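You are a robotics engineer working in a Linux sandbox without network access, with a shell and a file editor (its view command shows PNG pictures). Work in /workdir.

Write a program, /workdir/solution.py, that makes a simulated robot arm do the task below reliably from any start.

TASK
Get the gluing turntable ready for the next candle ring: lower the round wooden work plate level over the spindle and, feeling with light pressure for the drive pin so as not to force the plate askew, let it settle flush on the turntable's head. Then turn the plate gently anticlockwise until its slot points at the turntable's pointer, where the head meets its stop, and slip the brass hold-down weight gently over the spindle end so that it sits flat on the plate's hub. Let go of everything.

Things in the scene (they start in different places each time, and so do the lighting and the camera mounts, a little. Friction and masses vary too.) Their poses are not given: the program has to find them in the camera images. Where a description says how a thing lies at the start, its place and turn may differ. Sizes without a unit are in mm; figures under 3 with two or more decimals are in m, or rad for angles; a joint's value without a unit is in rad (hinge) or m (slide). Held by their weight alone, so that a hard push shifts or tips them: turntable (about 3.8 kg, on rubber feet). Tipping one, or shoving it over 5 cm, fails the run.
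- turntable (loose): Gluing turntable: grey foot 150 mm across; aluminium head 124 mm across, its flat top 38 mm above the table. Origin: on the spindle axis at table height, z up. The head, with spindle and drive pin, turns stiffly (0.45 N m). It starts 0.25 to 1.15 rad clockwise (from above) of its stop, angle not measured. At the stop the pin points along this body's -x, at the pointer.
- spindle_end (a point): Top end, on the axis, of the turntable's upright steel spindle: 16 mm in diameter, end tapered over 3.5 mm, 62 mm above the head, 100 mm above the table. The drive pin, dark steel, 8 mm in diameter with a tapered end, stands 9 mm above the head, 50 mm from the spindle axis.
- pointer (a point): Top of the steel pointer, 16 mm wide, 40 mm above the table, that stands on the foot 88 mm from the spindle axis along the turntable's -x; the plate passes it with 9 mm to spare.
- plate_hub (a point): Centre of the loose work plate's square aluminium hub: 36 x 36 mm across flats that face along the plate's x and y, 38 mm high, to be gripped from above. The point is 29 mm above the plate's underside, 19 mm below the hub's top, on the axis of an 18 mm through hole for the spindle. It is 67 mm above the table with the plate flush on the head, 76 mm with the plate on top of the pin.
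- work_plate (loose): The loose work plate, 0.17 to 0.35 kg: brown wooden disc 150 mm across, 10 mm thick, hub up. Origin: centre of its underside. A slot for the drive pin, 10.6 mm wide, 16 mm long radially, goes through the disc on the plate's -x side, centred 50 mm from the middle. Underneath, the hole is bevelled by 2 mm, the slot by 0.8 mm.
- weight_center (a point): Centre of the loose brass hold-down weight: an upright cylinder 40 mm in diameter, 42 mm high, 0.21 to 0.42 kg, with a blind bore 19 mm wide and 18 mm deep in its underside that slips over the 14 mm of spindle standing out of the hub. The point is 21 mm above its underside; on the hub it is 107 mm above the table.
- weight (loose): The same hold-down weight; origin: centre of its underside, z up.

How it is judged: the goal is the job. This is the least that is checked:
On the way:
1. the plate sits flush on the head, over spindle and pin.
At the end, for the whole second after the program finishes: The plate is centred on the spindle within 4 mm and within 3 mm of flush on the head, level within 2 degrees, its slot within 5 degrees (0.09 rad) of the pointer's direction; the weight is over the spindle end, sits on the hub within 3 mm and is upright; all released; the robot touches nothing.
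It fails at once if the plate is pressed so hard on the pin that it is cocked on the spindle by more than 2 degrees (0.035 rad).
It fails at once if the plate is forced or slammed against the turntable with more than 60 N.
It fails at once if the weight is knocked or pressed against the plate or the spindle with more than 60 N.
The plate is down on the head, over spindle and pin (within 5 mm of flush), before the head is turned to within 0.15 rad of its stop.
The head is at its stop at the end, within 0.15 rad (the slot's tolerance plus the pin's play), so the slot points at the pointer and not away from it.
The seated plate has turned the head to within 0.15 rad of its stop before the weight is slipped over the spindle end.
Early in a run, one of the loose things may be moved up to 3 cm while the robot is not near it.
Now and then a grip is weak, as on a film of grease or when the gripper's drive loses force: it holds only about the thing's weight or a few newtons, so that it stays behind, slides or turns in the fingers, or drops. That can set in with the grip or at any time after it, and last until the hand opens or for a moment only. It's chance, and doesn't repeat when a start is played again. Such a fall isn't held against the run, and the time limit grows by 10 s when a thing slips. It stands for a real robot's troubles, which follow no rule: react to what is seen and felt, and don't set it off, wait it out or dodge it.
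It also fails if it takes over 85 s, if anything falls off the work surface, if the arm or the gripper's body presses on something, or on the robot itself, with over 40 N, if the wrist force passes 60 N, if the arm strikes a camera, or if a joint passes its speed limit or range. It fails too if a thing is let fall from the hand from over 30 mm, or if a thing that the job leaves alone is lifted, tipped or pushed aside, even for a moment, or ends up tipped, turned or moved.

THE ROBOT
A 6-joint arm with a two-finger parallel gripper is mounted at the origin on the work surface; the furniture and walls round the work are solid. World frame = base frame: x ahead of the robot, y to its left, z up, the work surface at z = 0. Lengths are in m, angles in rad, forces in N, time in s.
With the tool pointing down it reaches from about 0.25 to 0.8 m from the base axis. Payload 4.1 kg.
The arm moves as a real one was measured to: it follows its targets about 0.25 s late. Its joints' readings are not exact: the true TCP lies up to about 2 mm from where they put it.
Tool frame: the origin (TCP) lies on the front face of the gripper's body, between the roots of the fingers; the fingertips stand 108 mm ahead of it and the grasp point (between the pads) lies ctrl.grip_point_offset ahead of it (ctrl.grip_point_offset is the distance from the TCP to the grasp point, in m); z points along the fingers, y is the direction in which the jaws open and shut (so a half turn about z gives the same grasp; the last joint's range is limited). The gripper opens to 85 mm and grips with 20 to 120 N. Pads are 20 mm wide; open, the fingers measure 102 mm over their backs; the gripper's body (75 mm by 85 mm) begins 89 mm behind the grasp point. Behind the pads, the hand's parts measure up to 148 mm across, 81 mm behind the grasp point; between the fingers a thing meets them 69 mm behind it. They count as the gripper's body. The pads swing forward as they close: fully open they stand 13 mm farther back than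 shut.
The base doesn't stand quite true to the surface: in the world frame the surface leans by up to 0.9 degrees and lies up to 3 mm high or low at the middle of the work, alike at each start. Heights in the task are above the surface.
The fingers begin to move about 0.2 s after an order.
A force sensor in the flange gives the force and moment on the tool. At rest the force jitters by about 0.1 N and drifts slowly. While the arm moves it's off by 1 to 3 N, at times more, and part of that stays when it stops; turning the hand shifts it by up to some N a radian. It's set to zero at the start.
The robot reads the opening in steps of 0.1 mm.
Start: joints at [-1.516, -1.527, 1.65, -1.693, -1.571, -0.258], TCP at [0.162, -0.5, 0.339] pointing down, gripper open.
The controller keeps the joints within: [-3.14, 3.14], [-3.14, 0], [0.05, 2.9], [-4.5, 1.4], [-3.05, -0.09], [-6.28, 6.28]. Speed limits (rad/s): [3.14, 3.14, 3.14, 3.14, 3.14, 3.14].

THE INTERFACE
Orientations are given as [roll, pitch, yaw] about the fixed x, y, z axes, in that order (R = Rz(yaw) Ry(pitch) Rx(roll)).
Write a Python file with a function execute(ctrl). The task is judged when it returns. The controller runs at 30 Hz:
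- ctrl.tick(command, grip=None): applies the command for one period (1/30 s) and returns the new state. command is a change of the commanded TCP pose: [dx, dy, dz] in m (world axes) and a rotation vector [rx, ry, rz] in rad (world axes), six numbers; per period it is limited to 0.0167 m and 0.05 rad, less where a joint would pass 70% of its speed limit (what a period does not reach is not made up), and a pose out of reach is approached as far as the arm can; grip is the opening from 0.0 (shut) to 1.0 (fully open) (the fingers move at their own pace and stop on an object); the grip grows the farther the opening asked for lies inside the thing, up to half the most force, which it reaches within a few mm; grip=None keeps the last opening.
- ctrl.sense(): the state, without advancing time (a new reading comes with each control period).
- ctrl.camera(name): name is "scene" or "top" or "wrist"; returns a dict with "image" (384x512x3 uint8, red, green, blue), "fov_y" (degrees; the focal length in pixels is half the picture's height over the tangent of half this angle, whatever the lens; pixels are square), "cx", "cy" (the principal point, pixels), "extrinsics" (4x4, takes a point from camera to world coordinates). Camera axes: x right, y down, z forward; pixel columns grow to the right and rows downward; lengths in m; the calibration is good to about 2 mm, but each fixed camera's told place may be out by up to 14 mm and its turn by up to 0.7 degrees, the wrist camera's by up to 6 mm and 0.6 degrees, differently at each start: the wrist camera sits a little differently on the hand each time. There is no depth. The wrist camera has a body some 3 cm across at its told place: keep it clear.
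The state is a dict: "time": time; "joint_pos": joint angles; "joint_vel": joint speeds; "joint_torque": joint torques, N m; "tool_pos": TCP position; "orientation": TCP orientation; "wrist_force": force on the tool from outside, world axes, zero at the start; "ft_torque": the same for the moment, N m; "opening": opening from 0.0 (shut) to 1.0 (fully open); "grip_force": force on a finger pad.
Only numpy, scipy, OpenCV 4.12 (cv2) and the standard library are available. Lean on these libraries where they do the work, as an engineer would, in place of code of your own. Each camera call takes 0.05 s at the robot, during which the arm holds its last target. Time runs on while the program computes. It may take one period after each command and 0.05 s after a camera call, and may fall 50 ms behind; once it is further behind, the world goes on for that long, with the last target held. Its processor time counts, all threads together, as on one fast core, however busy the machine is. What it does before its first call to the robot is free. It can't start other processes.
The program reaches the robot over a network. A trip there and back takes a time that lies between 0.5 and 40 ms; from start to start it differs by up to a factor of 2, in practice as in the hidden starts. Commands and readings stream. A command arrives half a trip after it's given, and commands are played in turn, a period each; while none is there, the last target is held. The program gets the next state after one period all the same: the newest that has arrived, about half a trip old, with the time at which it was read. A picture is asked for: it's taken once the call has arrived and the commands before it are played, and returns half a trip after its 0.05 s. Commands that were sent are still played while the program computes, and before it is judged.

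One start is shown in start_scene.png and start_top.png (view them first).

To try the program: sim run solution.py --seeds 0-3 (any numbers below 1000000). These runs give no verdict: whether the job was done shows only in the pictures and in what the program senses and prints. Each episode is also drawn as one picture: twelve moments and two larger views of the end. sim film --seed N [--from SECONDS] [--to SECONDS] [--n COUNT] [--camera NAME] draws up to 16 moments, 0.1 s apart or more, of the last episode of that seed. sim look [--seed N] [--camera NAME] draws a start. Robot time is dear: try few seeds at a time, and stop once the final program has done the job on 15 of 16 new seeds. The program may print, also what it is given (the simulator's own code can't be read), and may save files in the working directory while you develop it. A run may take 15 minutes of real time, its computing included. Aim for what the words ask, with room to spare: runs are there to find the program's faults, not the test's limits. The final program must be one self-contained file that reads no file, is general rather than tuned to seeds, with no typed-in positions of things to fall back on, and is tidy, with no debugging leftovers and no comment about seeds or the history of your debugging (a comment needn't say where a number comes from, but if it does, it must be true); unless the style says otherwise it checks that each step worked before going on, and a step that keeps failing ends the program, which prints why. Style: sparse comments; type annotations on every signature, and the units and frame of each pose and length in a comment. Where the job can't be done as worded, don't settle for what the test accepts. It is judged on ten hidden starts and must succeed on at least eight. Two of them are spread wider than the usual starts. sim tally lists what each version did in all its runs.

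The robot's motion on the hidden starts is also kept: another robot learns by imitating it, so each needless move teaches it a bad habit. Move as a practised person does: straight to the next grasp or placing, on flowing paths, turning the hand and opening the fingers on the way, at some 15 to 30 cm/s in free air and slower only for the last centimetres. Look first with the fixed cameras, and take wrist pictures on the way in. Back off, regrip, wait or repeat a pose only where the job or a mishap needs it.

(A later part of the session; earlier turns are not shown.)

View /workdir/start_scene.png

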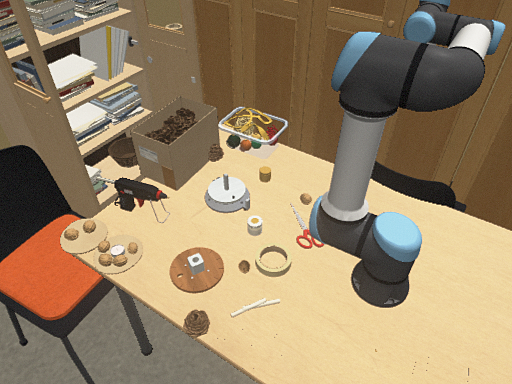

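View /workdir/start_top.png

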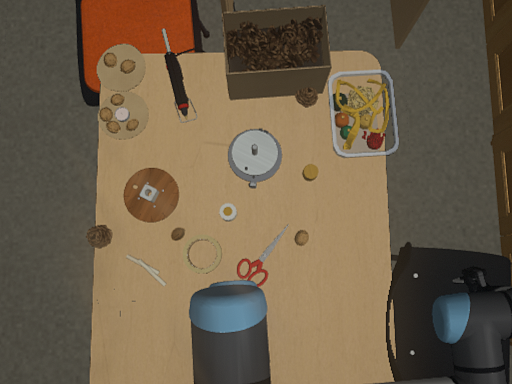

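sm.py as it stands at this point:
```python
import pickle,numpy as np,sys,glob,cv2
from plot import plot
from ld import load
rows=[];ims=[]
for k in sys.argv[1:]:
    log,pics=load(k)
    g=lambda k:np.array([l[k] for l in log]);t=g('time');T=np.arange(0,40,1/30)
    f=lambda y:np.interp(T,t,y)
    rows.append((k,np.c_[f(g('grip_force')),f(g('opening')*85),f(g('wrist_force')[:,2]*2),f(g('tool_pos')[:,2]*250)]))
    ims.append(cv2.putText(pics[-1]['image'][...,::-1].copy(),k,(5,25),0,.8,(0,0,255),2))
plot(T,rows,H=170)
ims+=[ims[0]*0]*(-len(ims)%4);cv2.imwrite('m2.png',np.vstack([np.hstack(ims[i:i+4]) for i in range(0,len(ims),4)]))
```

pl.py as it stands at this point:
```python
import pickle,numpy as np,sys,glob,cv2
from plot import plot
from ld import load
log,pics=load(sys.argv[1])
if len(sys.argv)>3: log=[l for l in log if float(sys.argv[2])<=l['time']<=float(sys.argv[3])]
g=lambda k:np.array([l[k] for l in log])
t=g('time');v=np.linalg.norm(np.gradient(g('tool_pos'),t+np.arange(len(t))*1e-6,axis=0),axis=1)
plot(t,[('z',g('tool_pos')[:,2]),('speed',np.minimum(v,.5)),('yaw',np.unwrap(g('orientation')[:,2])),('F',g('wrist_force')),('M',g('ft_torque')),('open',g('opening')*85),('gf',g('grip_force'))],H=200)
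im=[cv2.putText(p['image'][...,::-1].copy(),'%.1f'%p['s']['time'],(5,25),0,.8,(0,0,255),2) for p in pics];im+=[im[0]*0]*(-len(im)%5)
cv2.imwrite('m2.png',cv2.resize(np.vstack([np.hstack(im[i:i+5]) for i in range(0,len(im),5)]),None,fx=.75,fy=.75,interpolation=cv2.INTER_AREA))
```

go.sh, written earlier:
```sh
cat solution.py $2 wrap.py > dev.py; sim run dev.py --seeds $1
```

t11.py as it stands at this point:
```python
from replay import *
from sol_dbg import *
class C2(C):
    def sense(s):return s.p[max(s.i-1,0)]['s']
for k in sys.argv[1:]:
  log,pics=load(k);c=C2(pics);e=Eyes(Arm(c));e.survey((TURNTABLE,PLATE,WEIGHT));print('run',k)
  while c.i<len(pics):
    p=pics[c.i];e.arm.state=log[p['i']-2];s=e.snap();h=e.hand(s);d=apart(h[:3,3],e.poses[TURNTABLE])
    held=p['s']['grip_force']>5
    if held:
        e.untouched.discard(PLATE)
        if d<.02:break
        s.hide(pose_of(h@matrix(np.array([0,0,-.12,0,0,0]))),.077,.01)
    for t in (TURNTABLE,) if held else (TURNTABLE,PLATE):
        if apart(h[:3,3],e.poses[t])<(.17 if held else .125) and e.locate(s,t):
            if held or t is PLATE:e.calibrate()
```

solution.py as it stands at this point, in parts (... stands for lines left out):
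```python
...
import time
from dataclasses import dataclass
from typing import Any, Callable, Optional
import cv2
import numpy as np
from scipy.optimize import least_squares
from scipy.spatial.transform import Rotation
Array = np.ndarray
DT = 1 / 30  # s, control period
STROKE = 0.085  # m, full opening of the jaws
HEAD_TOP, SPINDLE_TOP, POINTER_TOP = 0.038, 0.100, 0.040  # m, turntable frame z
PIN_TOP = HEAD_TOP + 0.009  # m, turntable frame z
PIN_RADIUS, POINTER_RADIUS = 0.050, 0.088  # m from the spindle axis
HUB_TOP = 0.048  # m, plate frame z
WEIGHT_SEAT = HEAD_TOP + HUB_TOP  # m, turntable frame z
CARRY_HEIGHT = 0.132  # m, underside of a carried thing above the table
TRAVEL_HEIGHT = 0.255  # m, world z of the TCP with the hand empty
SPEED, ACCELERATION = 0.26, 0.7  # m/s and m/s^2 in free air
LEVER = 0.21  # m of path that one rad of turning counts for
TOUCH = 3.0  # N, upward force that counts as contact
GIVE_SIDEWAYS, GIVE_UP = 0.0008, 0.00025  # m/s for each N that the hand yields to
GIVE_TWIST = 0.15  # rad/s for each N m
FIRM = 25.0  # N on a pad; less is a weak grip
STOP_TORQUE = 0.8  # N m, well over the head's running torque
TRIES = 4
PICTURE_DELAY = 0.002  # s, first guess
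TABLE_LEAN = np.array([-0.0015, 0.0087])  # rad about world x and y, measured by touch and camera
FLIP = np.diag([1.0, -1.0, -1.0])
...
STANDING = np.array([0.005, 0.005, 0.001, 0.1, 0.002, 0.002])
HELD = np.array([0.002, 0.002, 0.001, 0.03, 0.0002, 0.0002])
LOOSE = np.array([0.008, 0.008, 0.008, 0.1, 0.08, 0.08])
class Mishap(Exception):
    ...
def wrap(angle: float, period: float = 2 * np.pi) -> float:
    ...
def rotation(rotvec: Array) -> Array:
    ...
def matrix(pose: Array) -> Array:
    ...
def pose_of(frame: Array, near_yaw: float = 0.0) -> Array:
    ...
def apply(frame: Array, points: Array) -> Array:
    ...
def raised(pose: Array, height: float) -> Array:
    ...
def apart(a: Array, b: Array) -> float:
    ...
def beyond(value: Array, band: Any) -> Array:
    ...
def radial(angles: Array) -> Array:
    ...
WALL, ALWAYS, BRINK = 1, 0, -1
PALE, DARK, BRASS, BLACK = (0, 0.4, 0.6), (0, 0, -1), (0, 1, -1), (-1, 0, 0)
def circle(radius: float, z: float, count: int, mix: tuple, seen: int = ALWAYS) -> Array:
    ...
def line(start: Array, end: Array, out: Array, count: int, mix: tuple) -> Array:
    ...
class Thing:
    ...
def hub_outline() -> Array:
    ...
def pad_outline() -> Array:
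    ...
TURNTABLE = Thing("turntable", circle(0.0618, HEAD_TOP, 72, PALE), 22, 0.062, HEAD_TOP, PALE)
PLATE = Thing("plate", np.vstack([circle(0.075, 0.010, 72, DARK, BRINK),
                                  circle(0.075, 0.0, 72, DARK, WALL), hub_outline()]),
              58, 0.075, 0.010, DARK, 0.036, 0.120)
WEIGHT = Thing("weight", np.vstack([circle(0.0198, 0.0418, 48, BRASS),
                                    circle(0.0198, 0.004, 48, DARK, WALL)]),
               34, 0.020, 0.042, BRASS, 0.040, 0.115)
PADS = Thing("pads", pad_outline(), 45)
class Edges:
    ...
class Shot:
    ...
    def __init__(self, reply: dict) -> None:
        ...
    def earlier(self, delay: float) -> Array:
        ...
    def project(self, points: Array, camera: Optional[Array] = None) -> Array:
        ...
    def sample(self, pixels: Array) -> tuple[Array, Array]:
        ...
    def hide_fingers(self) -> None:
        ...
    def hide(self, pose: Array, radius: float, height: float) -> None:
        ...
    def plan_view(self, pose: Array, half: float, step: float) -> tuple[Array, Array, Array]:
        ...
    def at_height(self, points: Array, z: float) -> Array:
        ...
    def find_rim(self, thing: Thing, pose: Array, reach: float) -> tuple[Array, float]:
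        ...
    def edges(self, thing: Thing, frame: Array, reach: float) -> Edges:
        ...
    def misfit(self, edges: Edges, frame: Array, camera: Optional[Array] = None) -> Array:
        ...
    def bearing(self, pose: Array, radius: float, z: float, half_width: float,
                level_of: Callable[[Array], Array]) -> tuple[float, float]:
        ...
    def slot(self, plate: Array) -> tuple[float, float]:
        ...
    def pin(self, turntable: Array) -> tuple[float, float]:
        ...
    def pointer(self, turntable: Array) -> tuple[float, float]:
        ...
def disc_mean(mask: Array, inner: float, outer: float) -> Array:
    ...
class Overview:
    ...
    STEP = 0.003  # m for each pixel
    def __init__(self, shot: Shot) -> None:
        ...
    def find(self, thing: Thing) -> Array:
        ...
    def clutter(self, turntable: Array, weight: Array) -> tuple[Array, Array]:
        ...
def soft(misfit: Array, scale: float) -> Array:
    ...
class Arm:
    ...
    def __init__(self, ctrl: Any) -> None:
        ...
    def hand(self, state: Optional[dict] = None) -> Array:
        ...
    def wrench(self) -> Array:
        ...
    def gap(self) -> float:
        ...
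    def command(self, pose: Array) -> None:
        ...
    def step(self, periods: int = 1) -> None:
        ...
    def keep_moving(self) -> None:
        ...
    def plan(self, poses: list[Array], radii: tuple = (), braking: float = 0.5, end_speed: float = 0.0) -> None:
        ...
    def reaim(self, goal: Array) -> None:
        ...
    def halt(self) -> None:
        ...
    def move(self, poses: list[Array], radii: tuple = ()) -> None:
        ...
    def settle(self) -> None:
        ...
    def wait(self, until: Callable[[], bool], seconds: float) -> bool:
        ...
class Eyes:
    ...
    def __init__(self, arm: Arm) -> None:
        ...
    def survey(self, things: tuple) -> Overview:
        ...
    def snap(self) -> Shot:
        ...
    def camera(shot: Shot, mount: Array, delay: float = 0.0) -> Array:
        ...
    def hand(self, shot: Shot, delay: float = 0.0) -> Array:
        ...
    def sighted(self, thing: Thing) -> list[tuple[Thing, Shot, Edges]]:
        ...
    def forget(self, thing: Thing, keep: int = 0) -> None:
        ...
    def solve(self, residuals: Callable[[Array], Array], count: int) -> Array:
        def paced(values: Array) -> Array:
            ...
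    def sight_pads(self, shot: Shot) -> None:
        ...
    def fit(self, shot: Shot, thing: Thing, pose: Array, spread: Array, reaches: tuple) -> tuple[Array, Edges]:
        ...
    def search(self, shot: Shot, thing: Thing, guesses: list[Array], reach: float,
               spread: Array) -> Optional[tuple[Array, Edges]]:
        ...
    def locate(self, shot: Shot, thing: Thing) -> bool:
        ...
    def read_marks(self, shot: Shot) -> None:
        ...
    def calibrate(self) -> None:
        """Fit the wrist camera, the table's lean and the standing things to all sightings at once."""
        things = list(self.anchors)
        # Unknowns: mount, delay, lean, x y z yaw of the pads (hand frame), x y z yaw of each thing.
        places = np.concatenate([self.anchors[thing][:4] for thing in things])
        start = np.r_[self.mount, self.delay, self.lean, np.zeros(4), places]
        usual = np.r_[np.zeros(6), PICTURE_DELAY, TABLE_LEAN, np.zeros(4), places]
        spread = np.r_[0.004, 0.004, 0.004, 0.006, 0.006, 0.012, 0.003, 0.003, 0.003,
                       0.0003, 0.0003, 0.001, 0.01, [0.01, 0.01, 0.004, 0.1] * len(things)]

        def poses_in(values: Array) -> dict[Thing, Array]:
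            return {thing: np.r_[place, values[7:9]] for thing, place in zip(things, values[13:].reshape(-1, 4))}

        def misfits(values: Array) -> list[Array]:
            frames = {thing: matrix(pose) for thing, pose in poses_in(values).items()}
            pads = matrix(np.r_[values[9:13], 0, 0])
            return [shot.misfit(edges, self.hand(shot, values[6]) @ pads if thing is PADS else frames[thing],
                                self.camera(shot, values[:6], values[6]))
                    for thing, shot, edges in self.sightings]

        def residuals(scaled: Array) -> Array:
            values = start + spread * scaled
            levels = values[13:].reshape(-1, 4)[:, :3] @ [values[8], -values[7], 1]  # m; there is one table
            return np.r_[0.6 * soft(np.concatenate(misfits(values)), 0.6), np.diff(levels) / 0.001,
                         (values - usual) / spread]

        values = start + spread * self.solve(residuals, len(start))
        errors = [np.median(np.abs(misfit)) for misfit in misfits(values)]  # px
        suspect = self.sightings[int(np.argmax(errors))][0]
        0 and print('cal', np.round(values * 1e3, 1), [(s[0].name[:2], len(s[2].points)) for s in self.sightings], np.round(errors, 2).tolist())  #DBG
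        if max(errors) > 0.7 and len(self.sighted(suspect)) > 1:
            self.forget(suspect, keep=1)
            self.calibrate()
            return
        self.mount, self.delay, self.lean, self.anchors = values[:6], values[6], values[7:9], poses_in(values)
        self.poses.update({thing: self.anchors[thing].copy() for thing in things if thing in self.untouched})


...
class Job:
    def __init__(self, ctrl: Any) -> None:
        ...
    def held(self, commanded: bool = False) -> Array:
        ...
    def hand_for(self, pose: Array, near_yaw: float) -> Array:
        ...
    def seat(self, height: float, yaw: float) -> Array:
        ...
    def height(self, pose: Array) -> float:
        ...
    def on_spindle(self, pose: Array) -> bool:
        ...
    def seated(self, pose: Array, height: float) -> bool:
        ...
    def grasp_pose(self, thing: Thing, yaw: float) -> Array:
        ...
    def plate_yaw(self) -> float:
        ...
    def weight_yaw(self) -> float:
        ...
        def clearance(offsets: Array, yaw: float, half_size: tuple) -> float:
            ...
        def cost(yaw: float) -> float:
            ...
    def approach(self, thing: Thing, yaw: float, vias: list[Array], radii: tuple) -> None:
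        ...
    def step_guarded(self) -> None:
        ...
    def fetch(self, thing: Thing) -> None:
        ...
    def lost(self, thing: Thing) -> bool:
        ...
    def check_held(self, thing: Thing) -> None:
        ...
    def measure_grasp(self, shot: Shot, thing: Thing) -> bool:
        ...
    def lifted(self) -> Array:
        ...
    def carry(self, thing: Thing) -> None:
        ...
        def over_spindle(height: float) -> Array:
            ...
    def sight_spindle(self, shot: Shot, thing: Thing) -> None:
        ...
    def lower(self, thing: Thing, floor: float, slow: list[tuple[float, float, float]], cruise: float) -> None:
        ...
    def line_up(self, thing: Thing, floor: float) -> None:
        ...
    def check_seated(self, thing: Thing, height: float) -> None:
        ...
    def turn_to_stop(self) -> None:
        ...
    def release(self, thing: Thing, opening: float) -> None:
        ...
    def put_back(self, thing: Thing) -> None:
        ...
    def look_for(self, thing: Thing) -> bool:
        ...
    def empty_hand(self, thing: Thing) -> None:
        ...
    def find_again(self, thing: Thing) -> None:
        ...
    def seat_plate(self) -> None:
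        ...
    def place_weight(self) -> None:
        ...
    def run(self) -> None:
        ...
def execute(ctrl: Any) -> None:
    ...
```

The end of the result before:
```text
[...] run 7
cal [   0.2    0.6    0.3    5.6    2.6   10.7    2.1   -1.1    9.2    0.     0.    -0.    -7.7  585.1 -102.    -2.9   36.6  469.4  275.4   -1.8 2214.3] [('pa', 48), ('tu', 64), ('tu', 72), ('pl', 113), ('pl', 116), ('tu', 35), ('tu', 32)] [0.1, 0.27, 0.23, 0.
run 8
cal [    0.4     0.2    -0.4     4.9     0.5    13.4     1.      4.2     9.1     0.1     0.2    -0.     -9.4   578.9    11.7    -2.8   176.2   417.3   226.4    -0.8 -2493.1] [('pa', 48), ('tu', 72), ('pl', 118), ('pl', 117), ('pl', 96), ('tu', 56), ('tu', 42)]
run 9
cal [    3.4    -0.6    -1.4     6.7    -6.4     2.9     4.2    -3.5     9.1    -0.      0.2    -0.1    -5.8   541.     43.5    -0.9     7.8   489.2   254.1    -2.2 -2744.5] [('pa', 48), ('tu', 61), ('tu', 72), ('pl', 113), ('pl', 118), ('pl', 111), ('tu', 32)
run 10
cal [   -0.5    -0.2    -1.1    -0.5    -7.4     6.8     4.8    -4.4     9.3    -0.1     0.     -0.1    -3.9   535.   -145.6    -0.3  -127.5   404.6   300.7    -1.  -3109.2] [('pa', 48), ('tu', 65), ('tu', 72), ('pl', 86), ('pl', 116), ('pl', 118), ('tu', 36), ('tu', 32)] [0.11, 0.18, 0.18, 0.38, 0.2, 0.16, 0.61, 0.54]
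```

```bash
cd /workdir; sh go.sh 100-105 | grep -v -E '^    (shot|\{)|drawn'; python3 sm.py $(ls runs | tail -6 | sed 's/.pkl//')
```

View /workdir/m.png

View /workdir/m2.png

```text
seed 100: ran (24.97 s, 0.07 s of it while the program computed)
  peaks (forces smoothed over 0.04 s; joint_speed as a share of its limit): {'wrist_N': 11.17, 'joint_speed': 0.22}
  printed:
    runs/011_639.pkl
    touch 8.49 94.3 [-1.  -2.8  4.5 -1.   0.4  0. ]
    lowered 12.39 -0.28 [-2.3 -1.   4.8 -0.1  0.5  0. ] [-0.2  -0.91] [-3.  9.] 11.6 ['pa', 'tu', 'pl', 'pl', 'pl', 'tu']
    stop 14.26 0.039931539386395265
    lowered 22.26 0.93 [-1.4 -0.6  6.2  0.1  0.4  0. ] [-0.21  0.09] [-3.  9.] 11.6 ['pa', 'tu', 'pl', 'pl', 'pl', 'tu']
    final 23.59 [ 0.1 -0.1  2.1 -1.   0.7  1.5]
    Done: the plate is seated and at its stop, and the weight is on the hub
seed 101: ran (25.67 s, 0.06 s of it while the program computed)
  peaks (forces smoothed over 0.04 s; joint_speed as a share of its limit): {'wrist_N': 14.15, 'joint_speed': 0.26}
  printed:
    runs/013_640.pkl
    lowered 11.99 -1.01 [-0.8 -0.1  3.5  0.1  0.3  0. ] [ 0.03 -0.01] [-1. 10.] 0.7 ['pa', 'tu', 'tu', 'tu', 'pl', 'pl', 'pl', 'tu', 'tu']
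    stop 15.47 0.07263753488311098
    lowered 22.95 0.58 [-0.7 -0.3  5.9 -0.   0.4  0. ] [-0.3   0.27] [-1. 10.] 0.7 ['pa', 'tu', 'tu', 'tu', 'pl', 'pl', 'pl', 'tu', 'tu']
    final 24.28 [-0.1  0.3  1.4 -0.   1.6  0.5]
    Done: the plate is seated and at its stop, and the weight is on the hub
seed 102: ran (25.07 s, 0.05 s of it while the program computed)
  peaks (forces smoothed over 0.04 s; joint_speed as a share of its limit): {'wrist_N': 12.91, 'joint_speed': 0.51}
  printed:
    runs/012_642.pkl
    lowered 12.11 -0.47 [-1.4 -0.4  3.7  0.1  0.2  0. ] [-0.08 -0.1 ] [-3. 12.] 1.1 ['pa', 'tu', 'tu', 'pl', 'pl', 'pl', 'tu', 'tu']
    stop 14.57 0.0490470425050793
    plate off [-0.54077863  1.20928567]
    lowered 22.38 0.29 [-0.5  0.   4.8  0.   0.4 -0. ] [-0.22 -0.09] [-3. 12.] 1.1 ['pa', 'tu', 'tu', 'pl', 'pl', 'pl', 'tu', 'tu']
    final 23.71 [-0.5  0.1  0.3  0.1  0.4  1.8]
    Done: the plate is seated and at its stop, and the weight is on the hub
seed 103: ran (23.44 s, 0.06 s of it while the program computed)
  peaks (forces smoothed over 0.04 s; joint_speed as a share of its limit): {'wrist_N': 12.81, 'joint_speed': 0.21}
  printed:
    runs/014_641.pkl
    lowered 11.38 -0.8 [-1.3  0.4  4.1  0.   0.3 -0. ] [-0.08  0.12] [-2. 10.] 0.8 ['pa', 'tu', 'tu', 'pl', 'pl', 'pl', 'tu', 'tu']
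    stop 13.81 0.06243596666825102
    plate off [0.0174547  1.32637993]
    lowered 20.75 0.84 [-0.3  0.   5.6 -0.   0.3  0. ] [-0.27  0.09] [-2. 10.] 0.8 ['pa', 'tu', 'tu', 'pl', 'pl', 'pl', 'tu', 'tu']
    final 22.08 [-0.2  0.1  1.9  0.2  1.5  0.7]
    Done: the plate is seated and at its stop, and the weight is on the hub
seed 104: ran (25.1 s, 0.09 s of it while the program computed)
  peaks (forces smoothed over 0.04 s; joint_speed as a share of its limit): {'wrist_N': 13.96, 'joint_speed': 0.35}
  printed:
    runs/015_672.pkl
    lowered 11.77 -0.13 [-1.5  1.3  3.8  0.1  0.3 -0. ] [-0.12 -0.09] [-1. 11.] 0.8 ['pa', 'tu', 'pl', 'pl', 'pl', 'tu', 'tu']
    stop 15.13 0.07394006471816716
    plate off [-0.49275755  1.10156078]
    lowered 22.4 0.3 [-1.2  0.9  4.5  0.1  0.3 -0. ] [-0.18  0.03] [-1. 11.] 0.8 ['pa', 'tu', 'pl', 'pl', 'pl', 'tu', 'tu']
    final 23.73 [-0.3  0.1  1.  -0.6  0.7  1.6]
    Done: the plate is seated and at its stop, and the weight is on the hub
seed 105: ran (25.28 s, 0.07 s of it while the program computed)
  peaks (forces smoothed over 0.04 s; joint_speed as a share of its limit): {'wrist_N': 12.01, 'joint_speed': 0.47}
  printed:
    runs/016_675.pkl
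    lowered 12.51 -0.49 [-0.3  0.3  4.   0.2  0.5  0. ] [-0.01 -0.04] [-3.  9.] 6.0 ['pa', 'tu', 'tu', 'pl', 'pl', 'pl', 'tu', 'tu']
    stop 15.81 0.07103572738955144
    plate off [-0.38811423  0.98303441]
    lowered 22.59 0.22 [-0.9  0.9  4.6 -0.   0.3  0. ] [-0.22  0.05] [-3.  9.] 6.0 ['pa', 'tu', 'tu', 'pl', 'pl', 'pl', 'tu', 'tu']
    final 23.92 [-0.2 -0.1  1.4  2.3  1.2  1.4]
    Done: the plate is seated and at its stop, and the weight is on the hub
6 run
```

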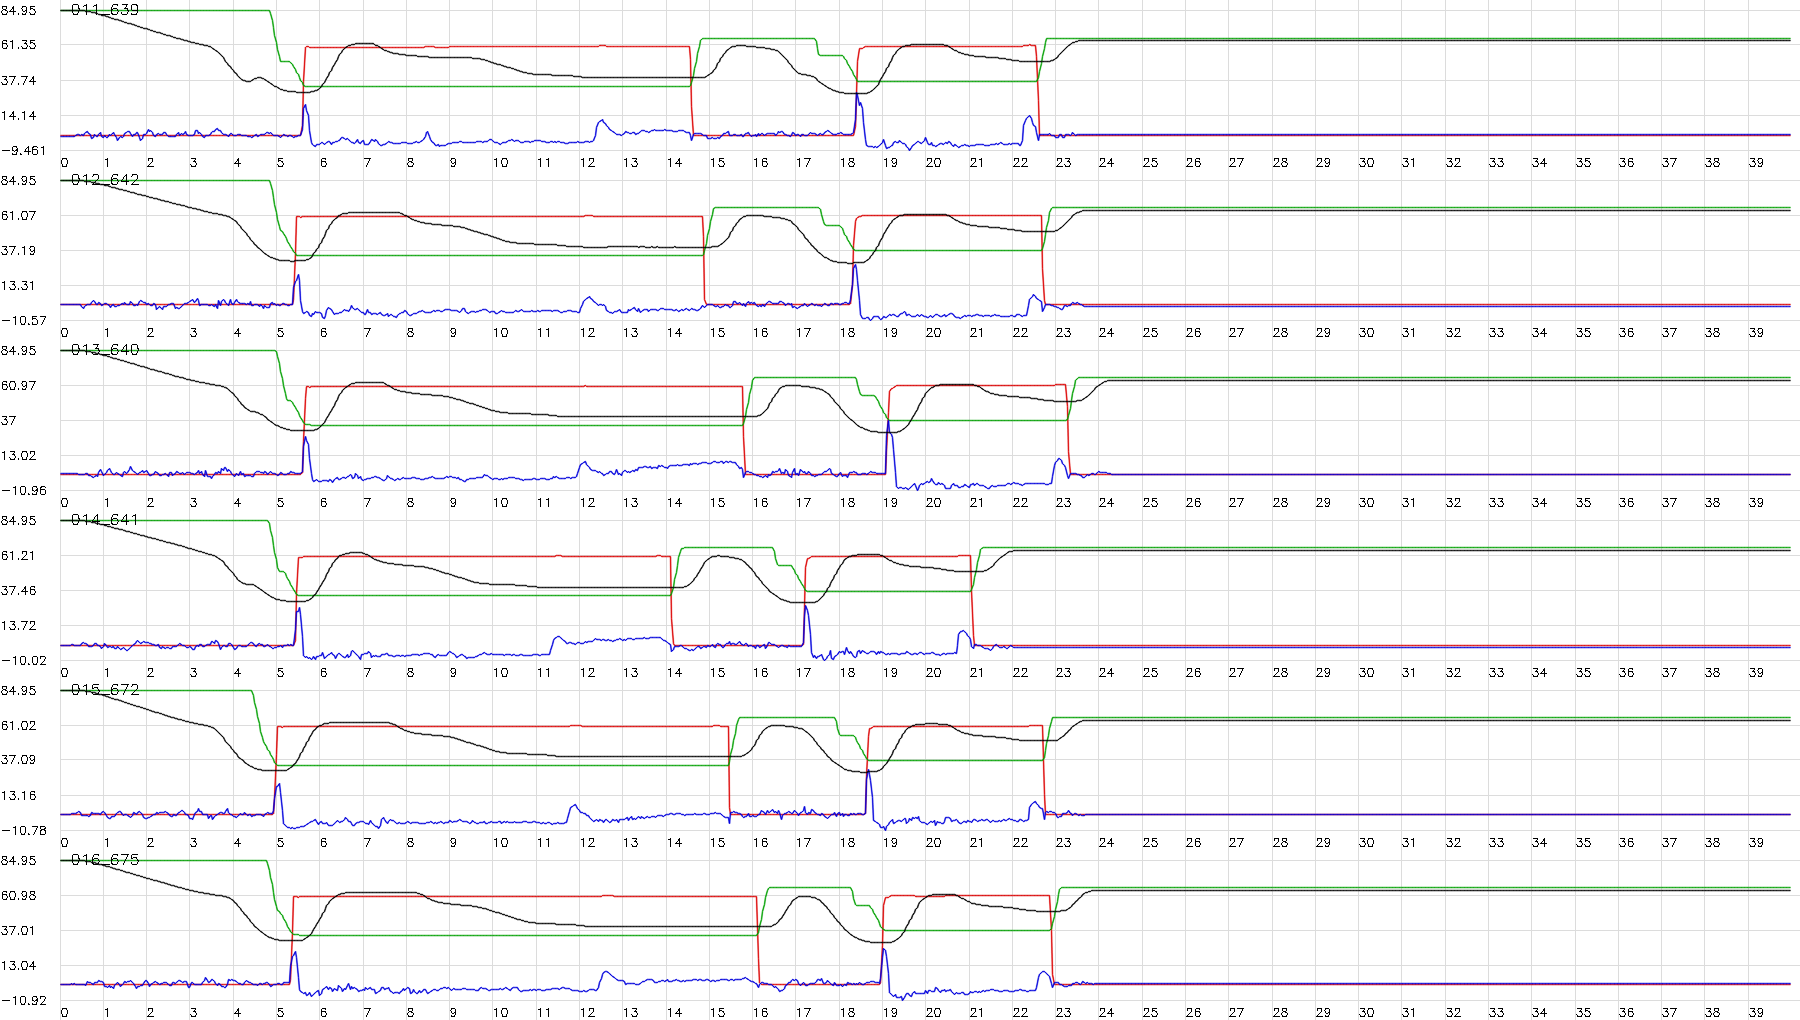

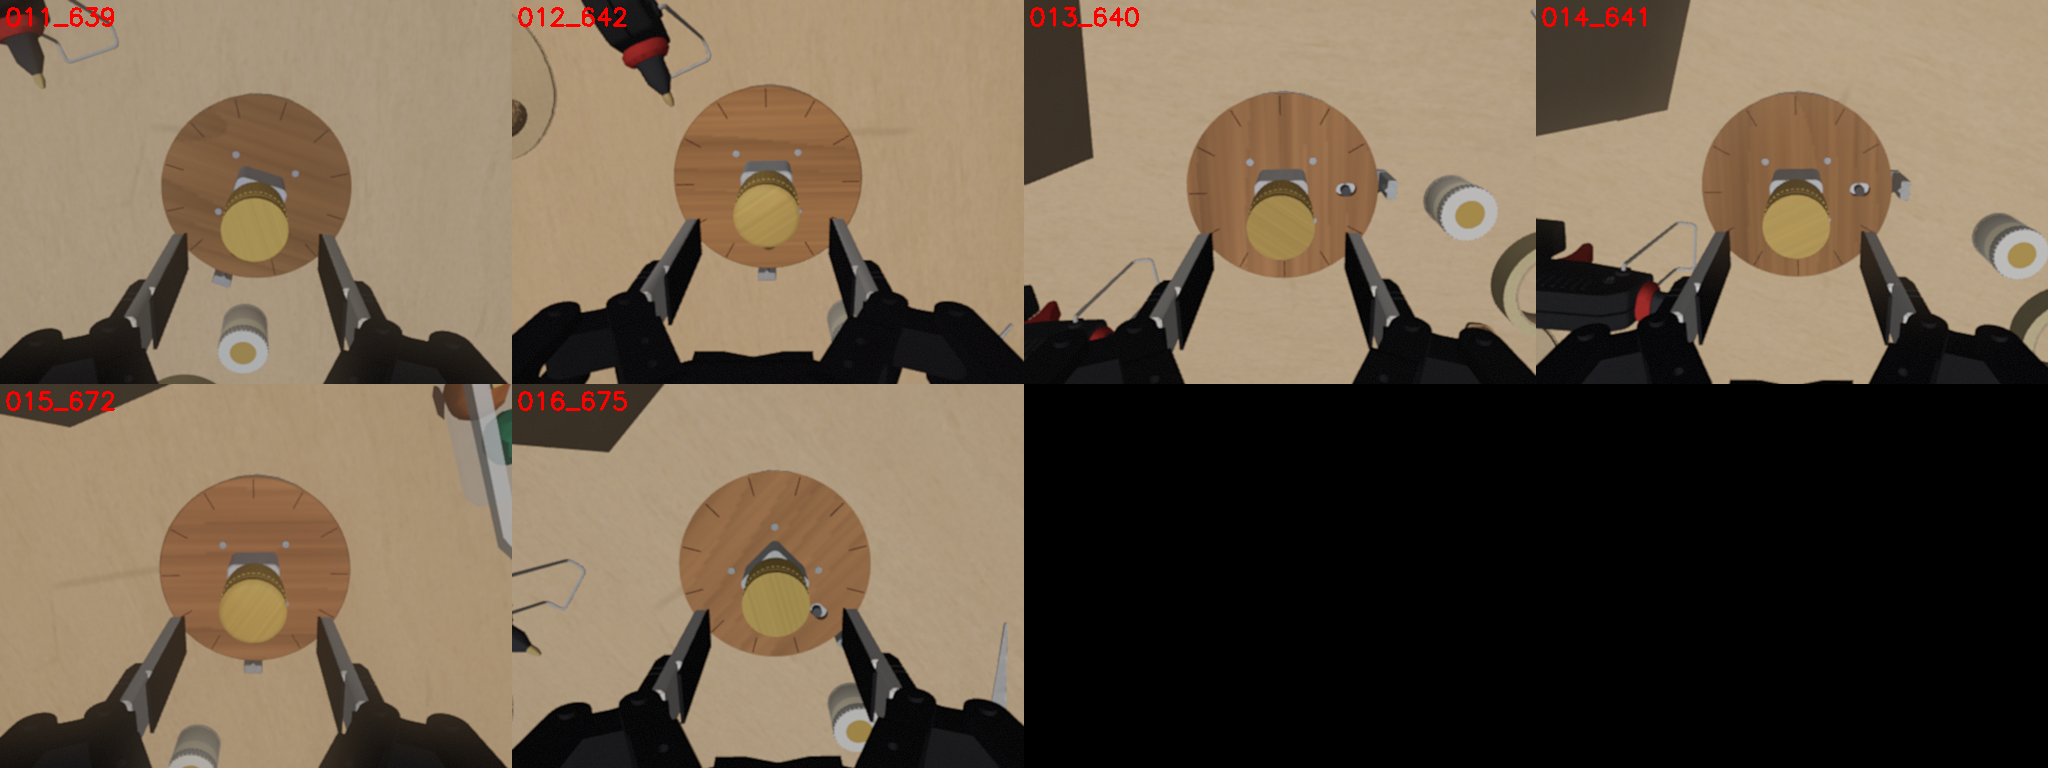

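```bash
cd /workdir; sed "s/0 and print('cal'/0 and print('cal'/" solution.py > sol_dbg.py; sed -i "s/            if held or t is PLATE:e.calibrate()/            a=e.poses[t][:3]*1e3\n            if held or t is PLATE:e.calibrate()\n            print(p['s']['time'],t.name,(h[:3,3]*1e3).round(),a,e.poses[t][:3]*1e3,round(e.delay*1e3,1),len(e.sightings))/; s/print('run',k)/print('run',k,e.poses[TURNTABLE][:2]*1e3,e.poses[PLATE][:2]*1e3)/" t11.py; python3 t11.py 011_639 013_640 014_641 015_672 016_675; python3 pl.py 011_639
```

View /workdir/m2.png

```text
run 011_639 [528.7 -12.6] [506.8 207.6]
2.625 turntable [447. -85. 268.] [534.7  13.8  -0.1] [534.7  13.8  -0.1] 2.0 2
3.025 turntable [488.   9. 255.] [534.5  11.8  -0.4] [534.5  11.8  -0.4] 2.0 3
3.425 turntable [506. 111. 244.] [535.4  14.   -0.7] [535.4  14.   -0.7] 2.0 4
3.825 plate [509. 190. 210.] [512.5 232.6  -3.6] [512.8 232.5  -3.6] 2.8 3
4.225 plate [508. 207. 155.] [513.  231.2  -2.8] [513.1 231.   -2.6] 8.9 4
4.4917 plate [510. 215. 150.] [513.2 231.1  -1.9] [513.1 231.1  -2.2] 10.6 5
6.7917 turntable [522. 162. 246.] [535.2  10.1  -1.6] [534.6  10.6  -1.4] 11.7 6
run 013_640 [536.2  21.7] [458.  289.5]
2.7583 turntable [456. -49. 267.] [533.9  26.1  -0.6] [533.9  26.1  -0.6] 2.0 2
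3.1667 turntable [484.  50. 255.] [535.1  25.6  -0.7] [535.1  25.6  -0.7] 2.0 3
3.9667 plate [469. 248. 229.] [433.5 279.5  -1.3] [434.  279.3  -1.6] 0.8 4
4.375 plate [460. 286. 177.] [434.  279.3  -1.5] [434.1 279.2  -1.6] 0.4 5
4.6417 plate [445. 283. 167.] [434.2 279.2  -1.7] [434.2 279.2  -1.7] 0.4 6
7.05 turntable [484. 161. 251.] [535.6  24.2  -1.4] [535.4  24.8  -1.3] 1.2 7
7.35 turntable [513.  90. 252.] [535.3  25.   -1.4] [535.5  25.   -1.3] 1.1 8
run 014_641 [579.4  66.3] [444.2 221.4]
2.9833 turntable [496.  -3. 265.] [578.1  42.4  -0.3] [578.1  42.4  -0.3] 2.0 2
3.375 turntable [509.  97. 251.] [579.4  42.1  -0.3] [579.4  42.1  -0.3] 2.0 3
3.8083 plate [468. 190. 228.] [444.5 199.   -1. ] [444.7 198.7  -1.3] 1.0 4
4.2083 plate [448. 219. 173.] [444.7 198.8  -1.4] [444.8 198.7  -1.5] 0.8 5
4.5 plate [446. 208. 165.] [444.8 198.7  -1.4] [444.9 198.6  -1.5] 0.7 6
6.5667 turntable [481. 160. 245.] [579.2  40.8  -1.5] [579.2  41.1  -1.2] 1.1 7
6.8667 turntable [529. 104. 251.] [579.   41.3  -1.7] [579.2  41.3  -1.5] 0.8 8
run 015_672 [543.6 -58.9] [476.4 195.7]
2.5417 turntable [ 455. -124.  269.] [559.  -64.7  -0.4] [559.  -64.7  -0.4] 2.0 2
2.9333 turntable [490. -28. 255.] [553.  -86.1  -1.2] [553.  -86.1  -1.2] 2.0 2
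3.3667 plate [495.  84. 244.] [494.1 192.9  -1.3] [494.  192.8  -1.5] 2.0 3
3.7583 plate [485. 171. 218.] [494.6 193.2  -1.2] [494.6 193.1  -1.4] 1.0 4
4.0583 plate [492. 190. 174.] [494.6 193.2  -1.3] [494.6 193.1  -1.4] 0.6 5
6.75 turntable [523.  66. 251.] [552.8 -86.5  -0.7] [551.9 -86.6  -1.3] 0.7 6
7.1083 turntable [532.  20. 251.] [551.7 -86.6  -1.2] [551.7 -86.5  -1.4] 0.8 7
run 016_675 [558.6  -0.5] [450.2 301.6]
2.7167 turntable [471. -71. 268.] [545.  -15.1   0.1] [545.  -15.1   0.1] 2.0 2
3.1417 turntable [500.  36. 255.] [546.2 -15.    0. ] [546.2 -15.    0. ] 2.0 3
3.775 plate [480. 199. 242.] [432.9 285.3  -2. ] [433.7 286.2  -1.9] 1.3 4
4.175 plate [458. 280. 214.] [434.2 285.4  -2.1] [434.7 285.   -1.8] 5.5 5
4.4333 plate [444. 290. 175.] [434.7 285.   -1.6] [434.7 284.9  -1.7] 5.5 6
7.3667 turntable [493. 132. 251.] [545.9 -17.2  -1.1] [545.5 -17.   -1.1] 5.9 7
7.7583 turntable [512.  83. 251.] [545.  -16.7  -1.8] [545.3 -16.8  -1.5] 6.0 8
```

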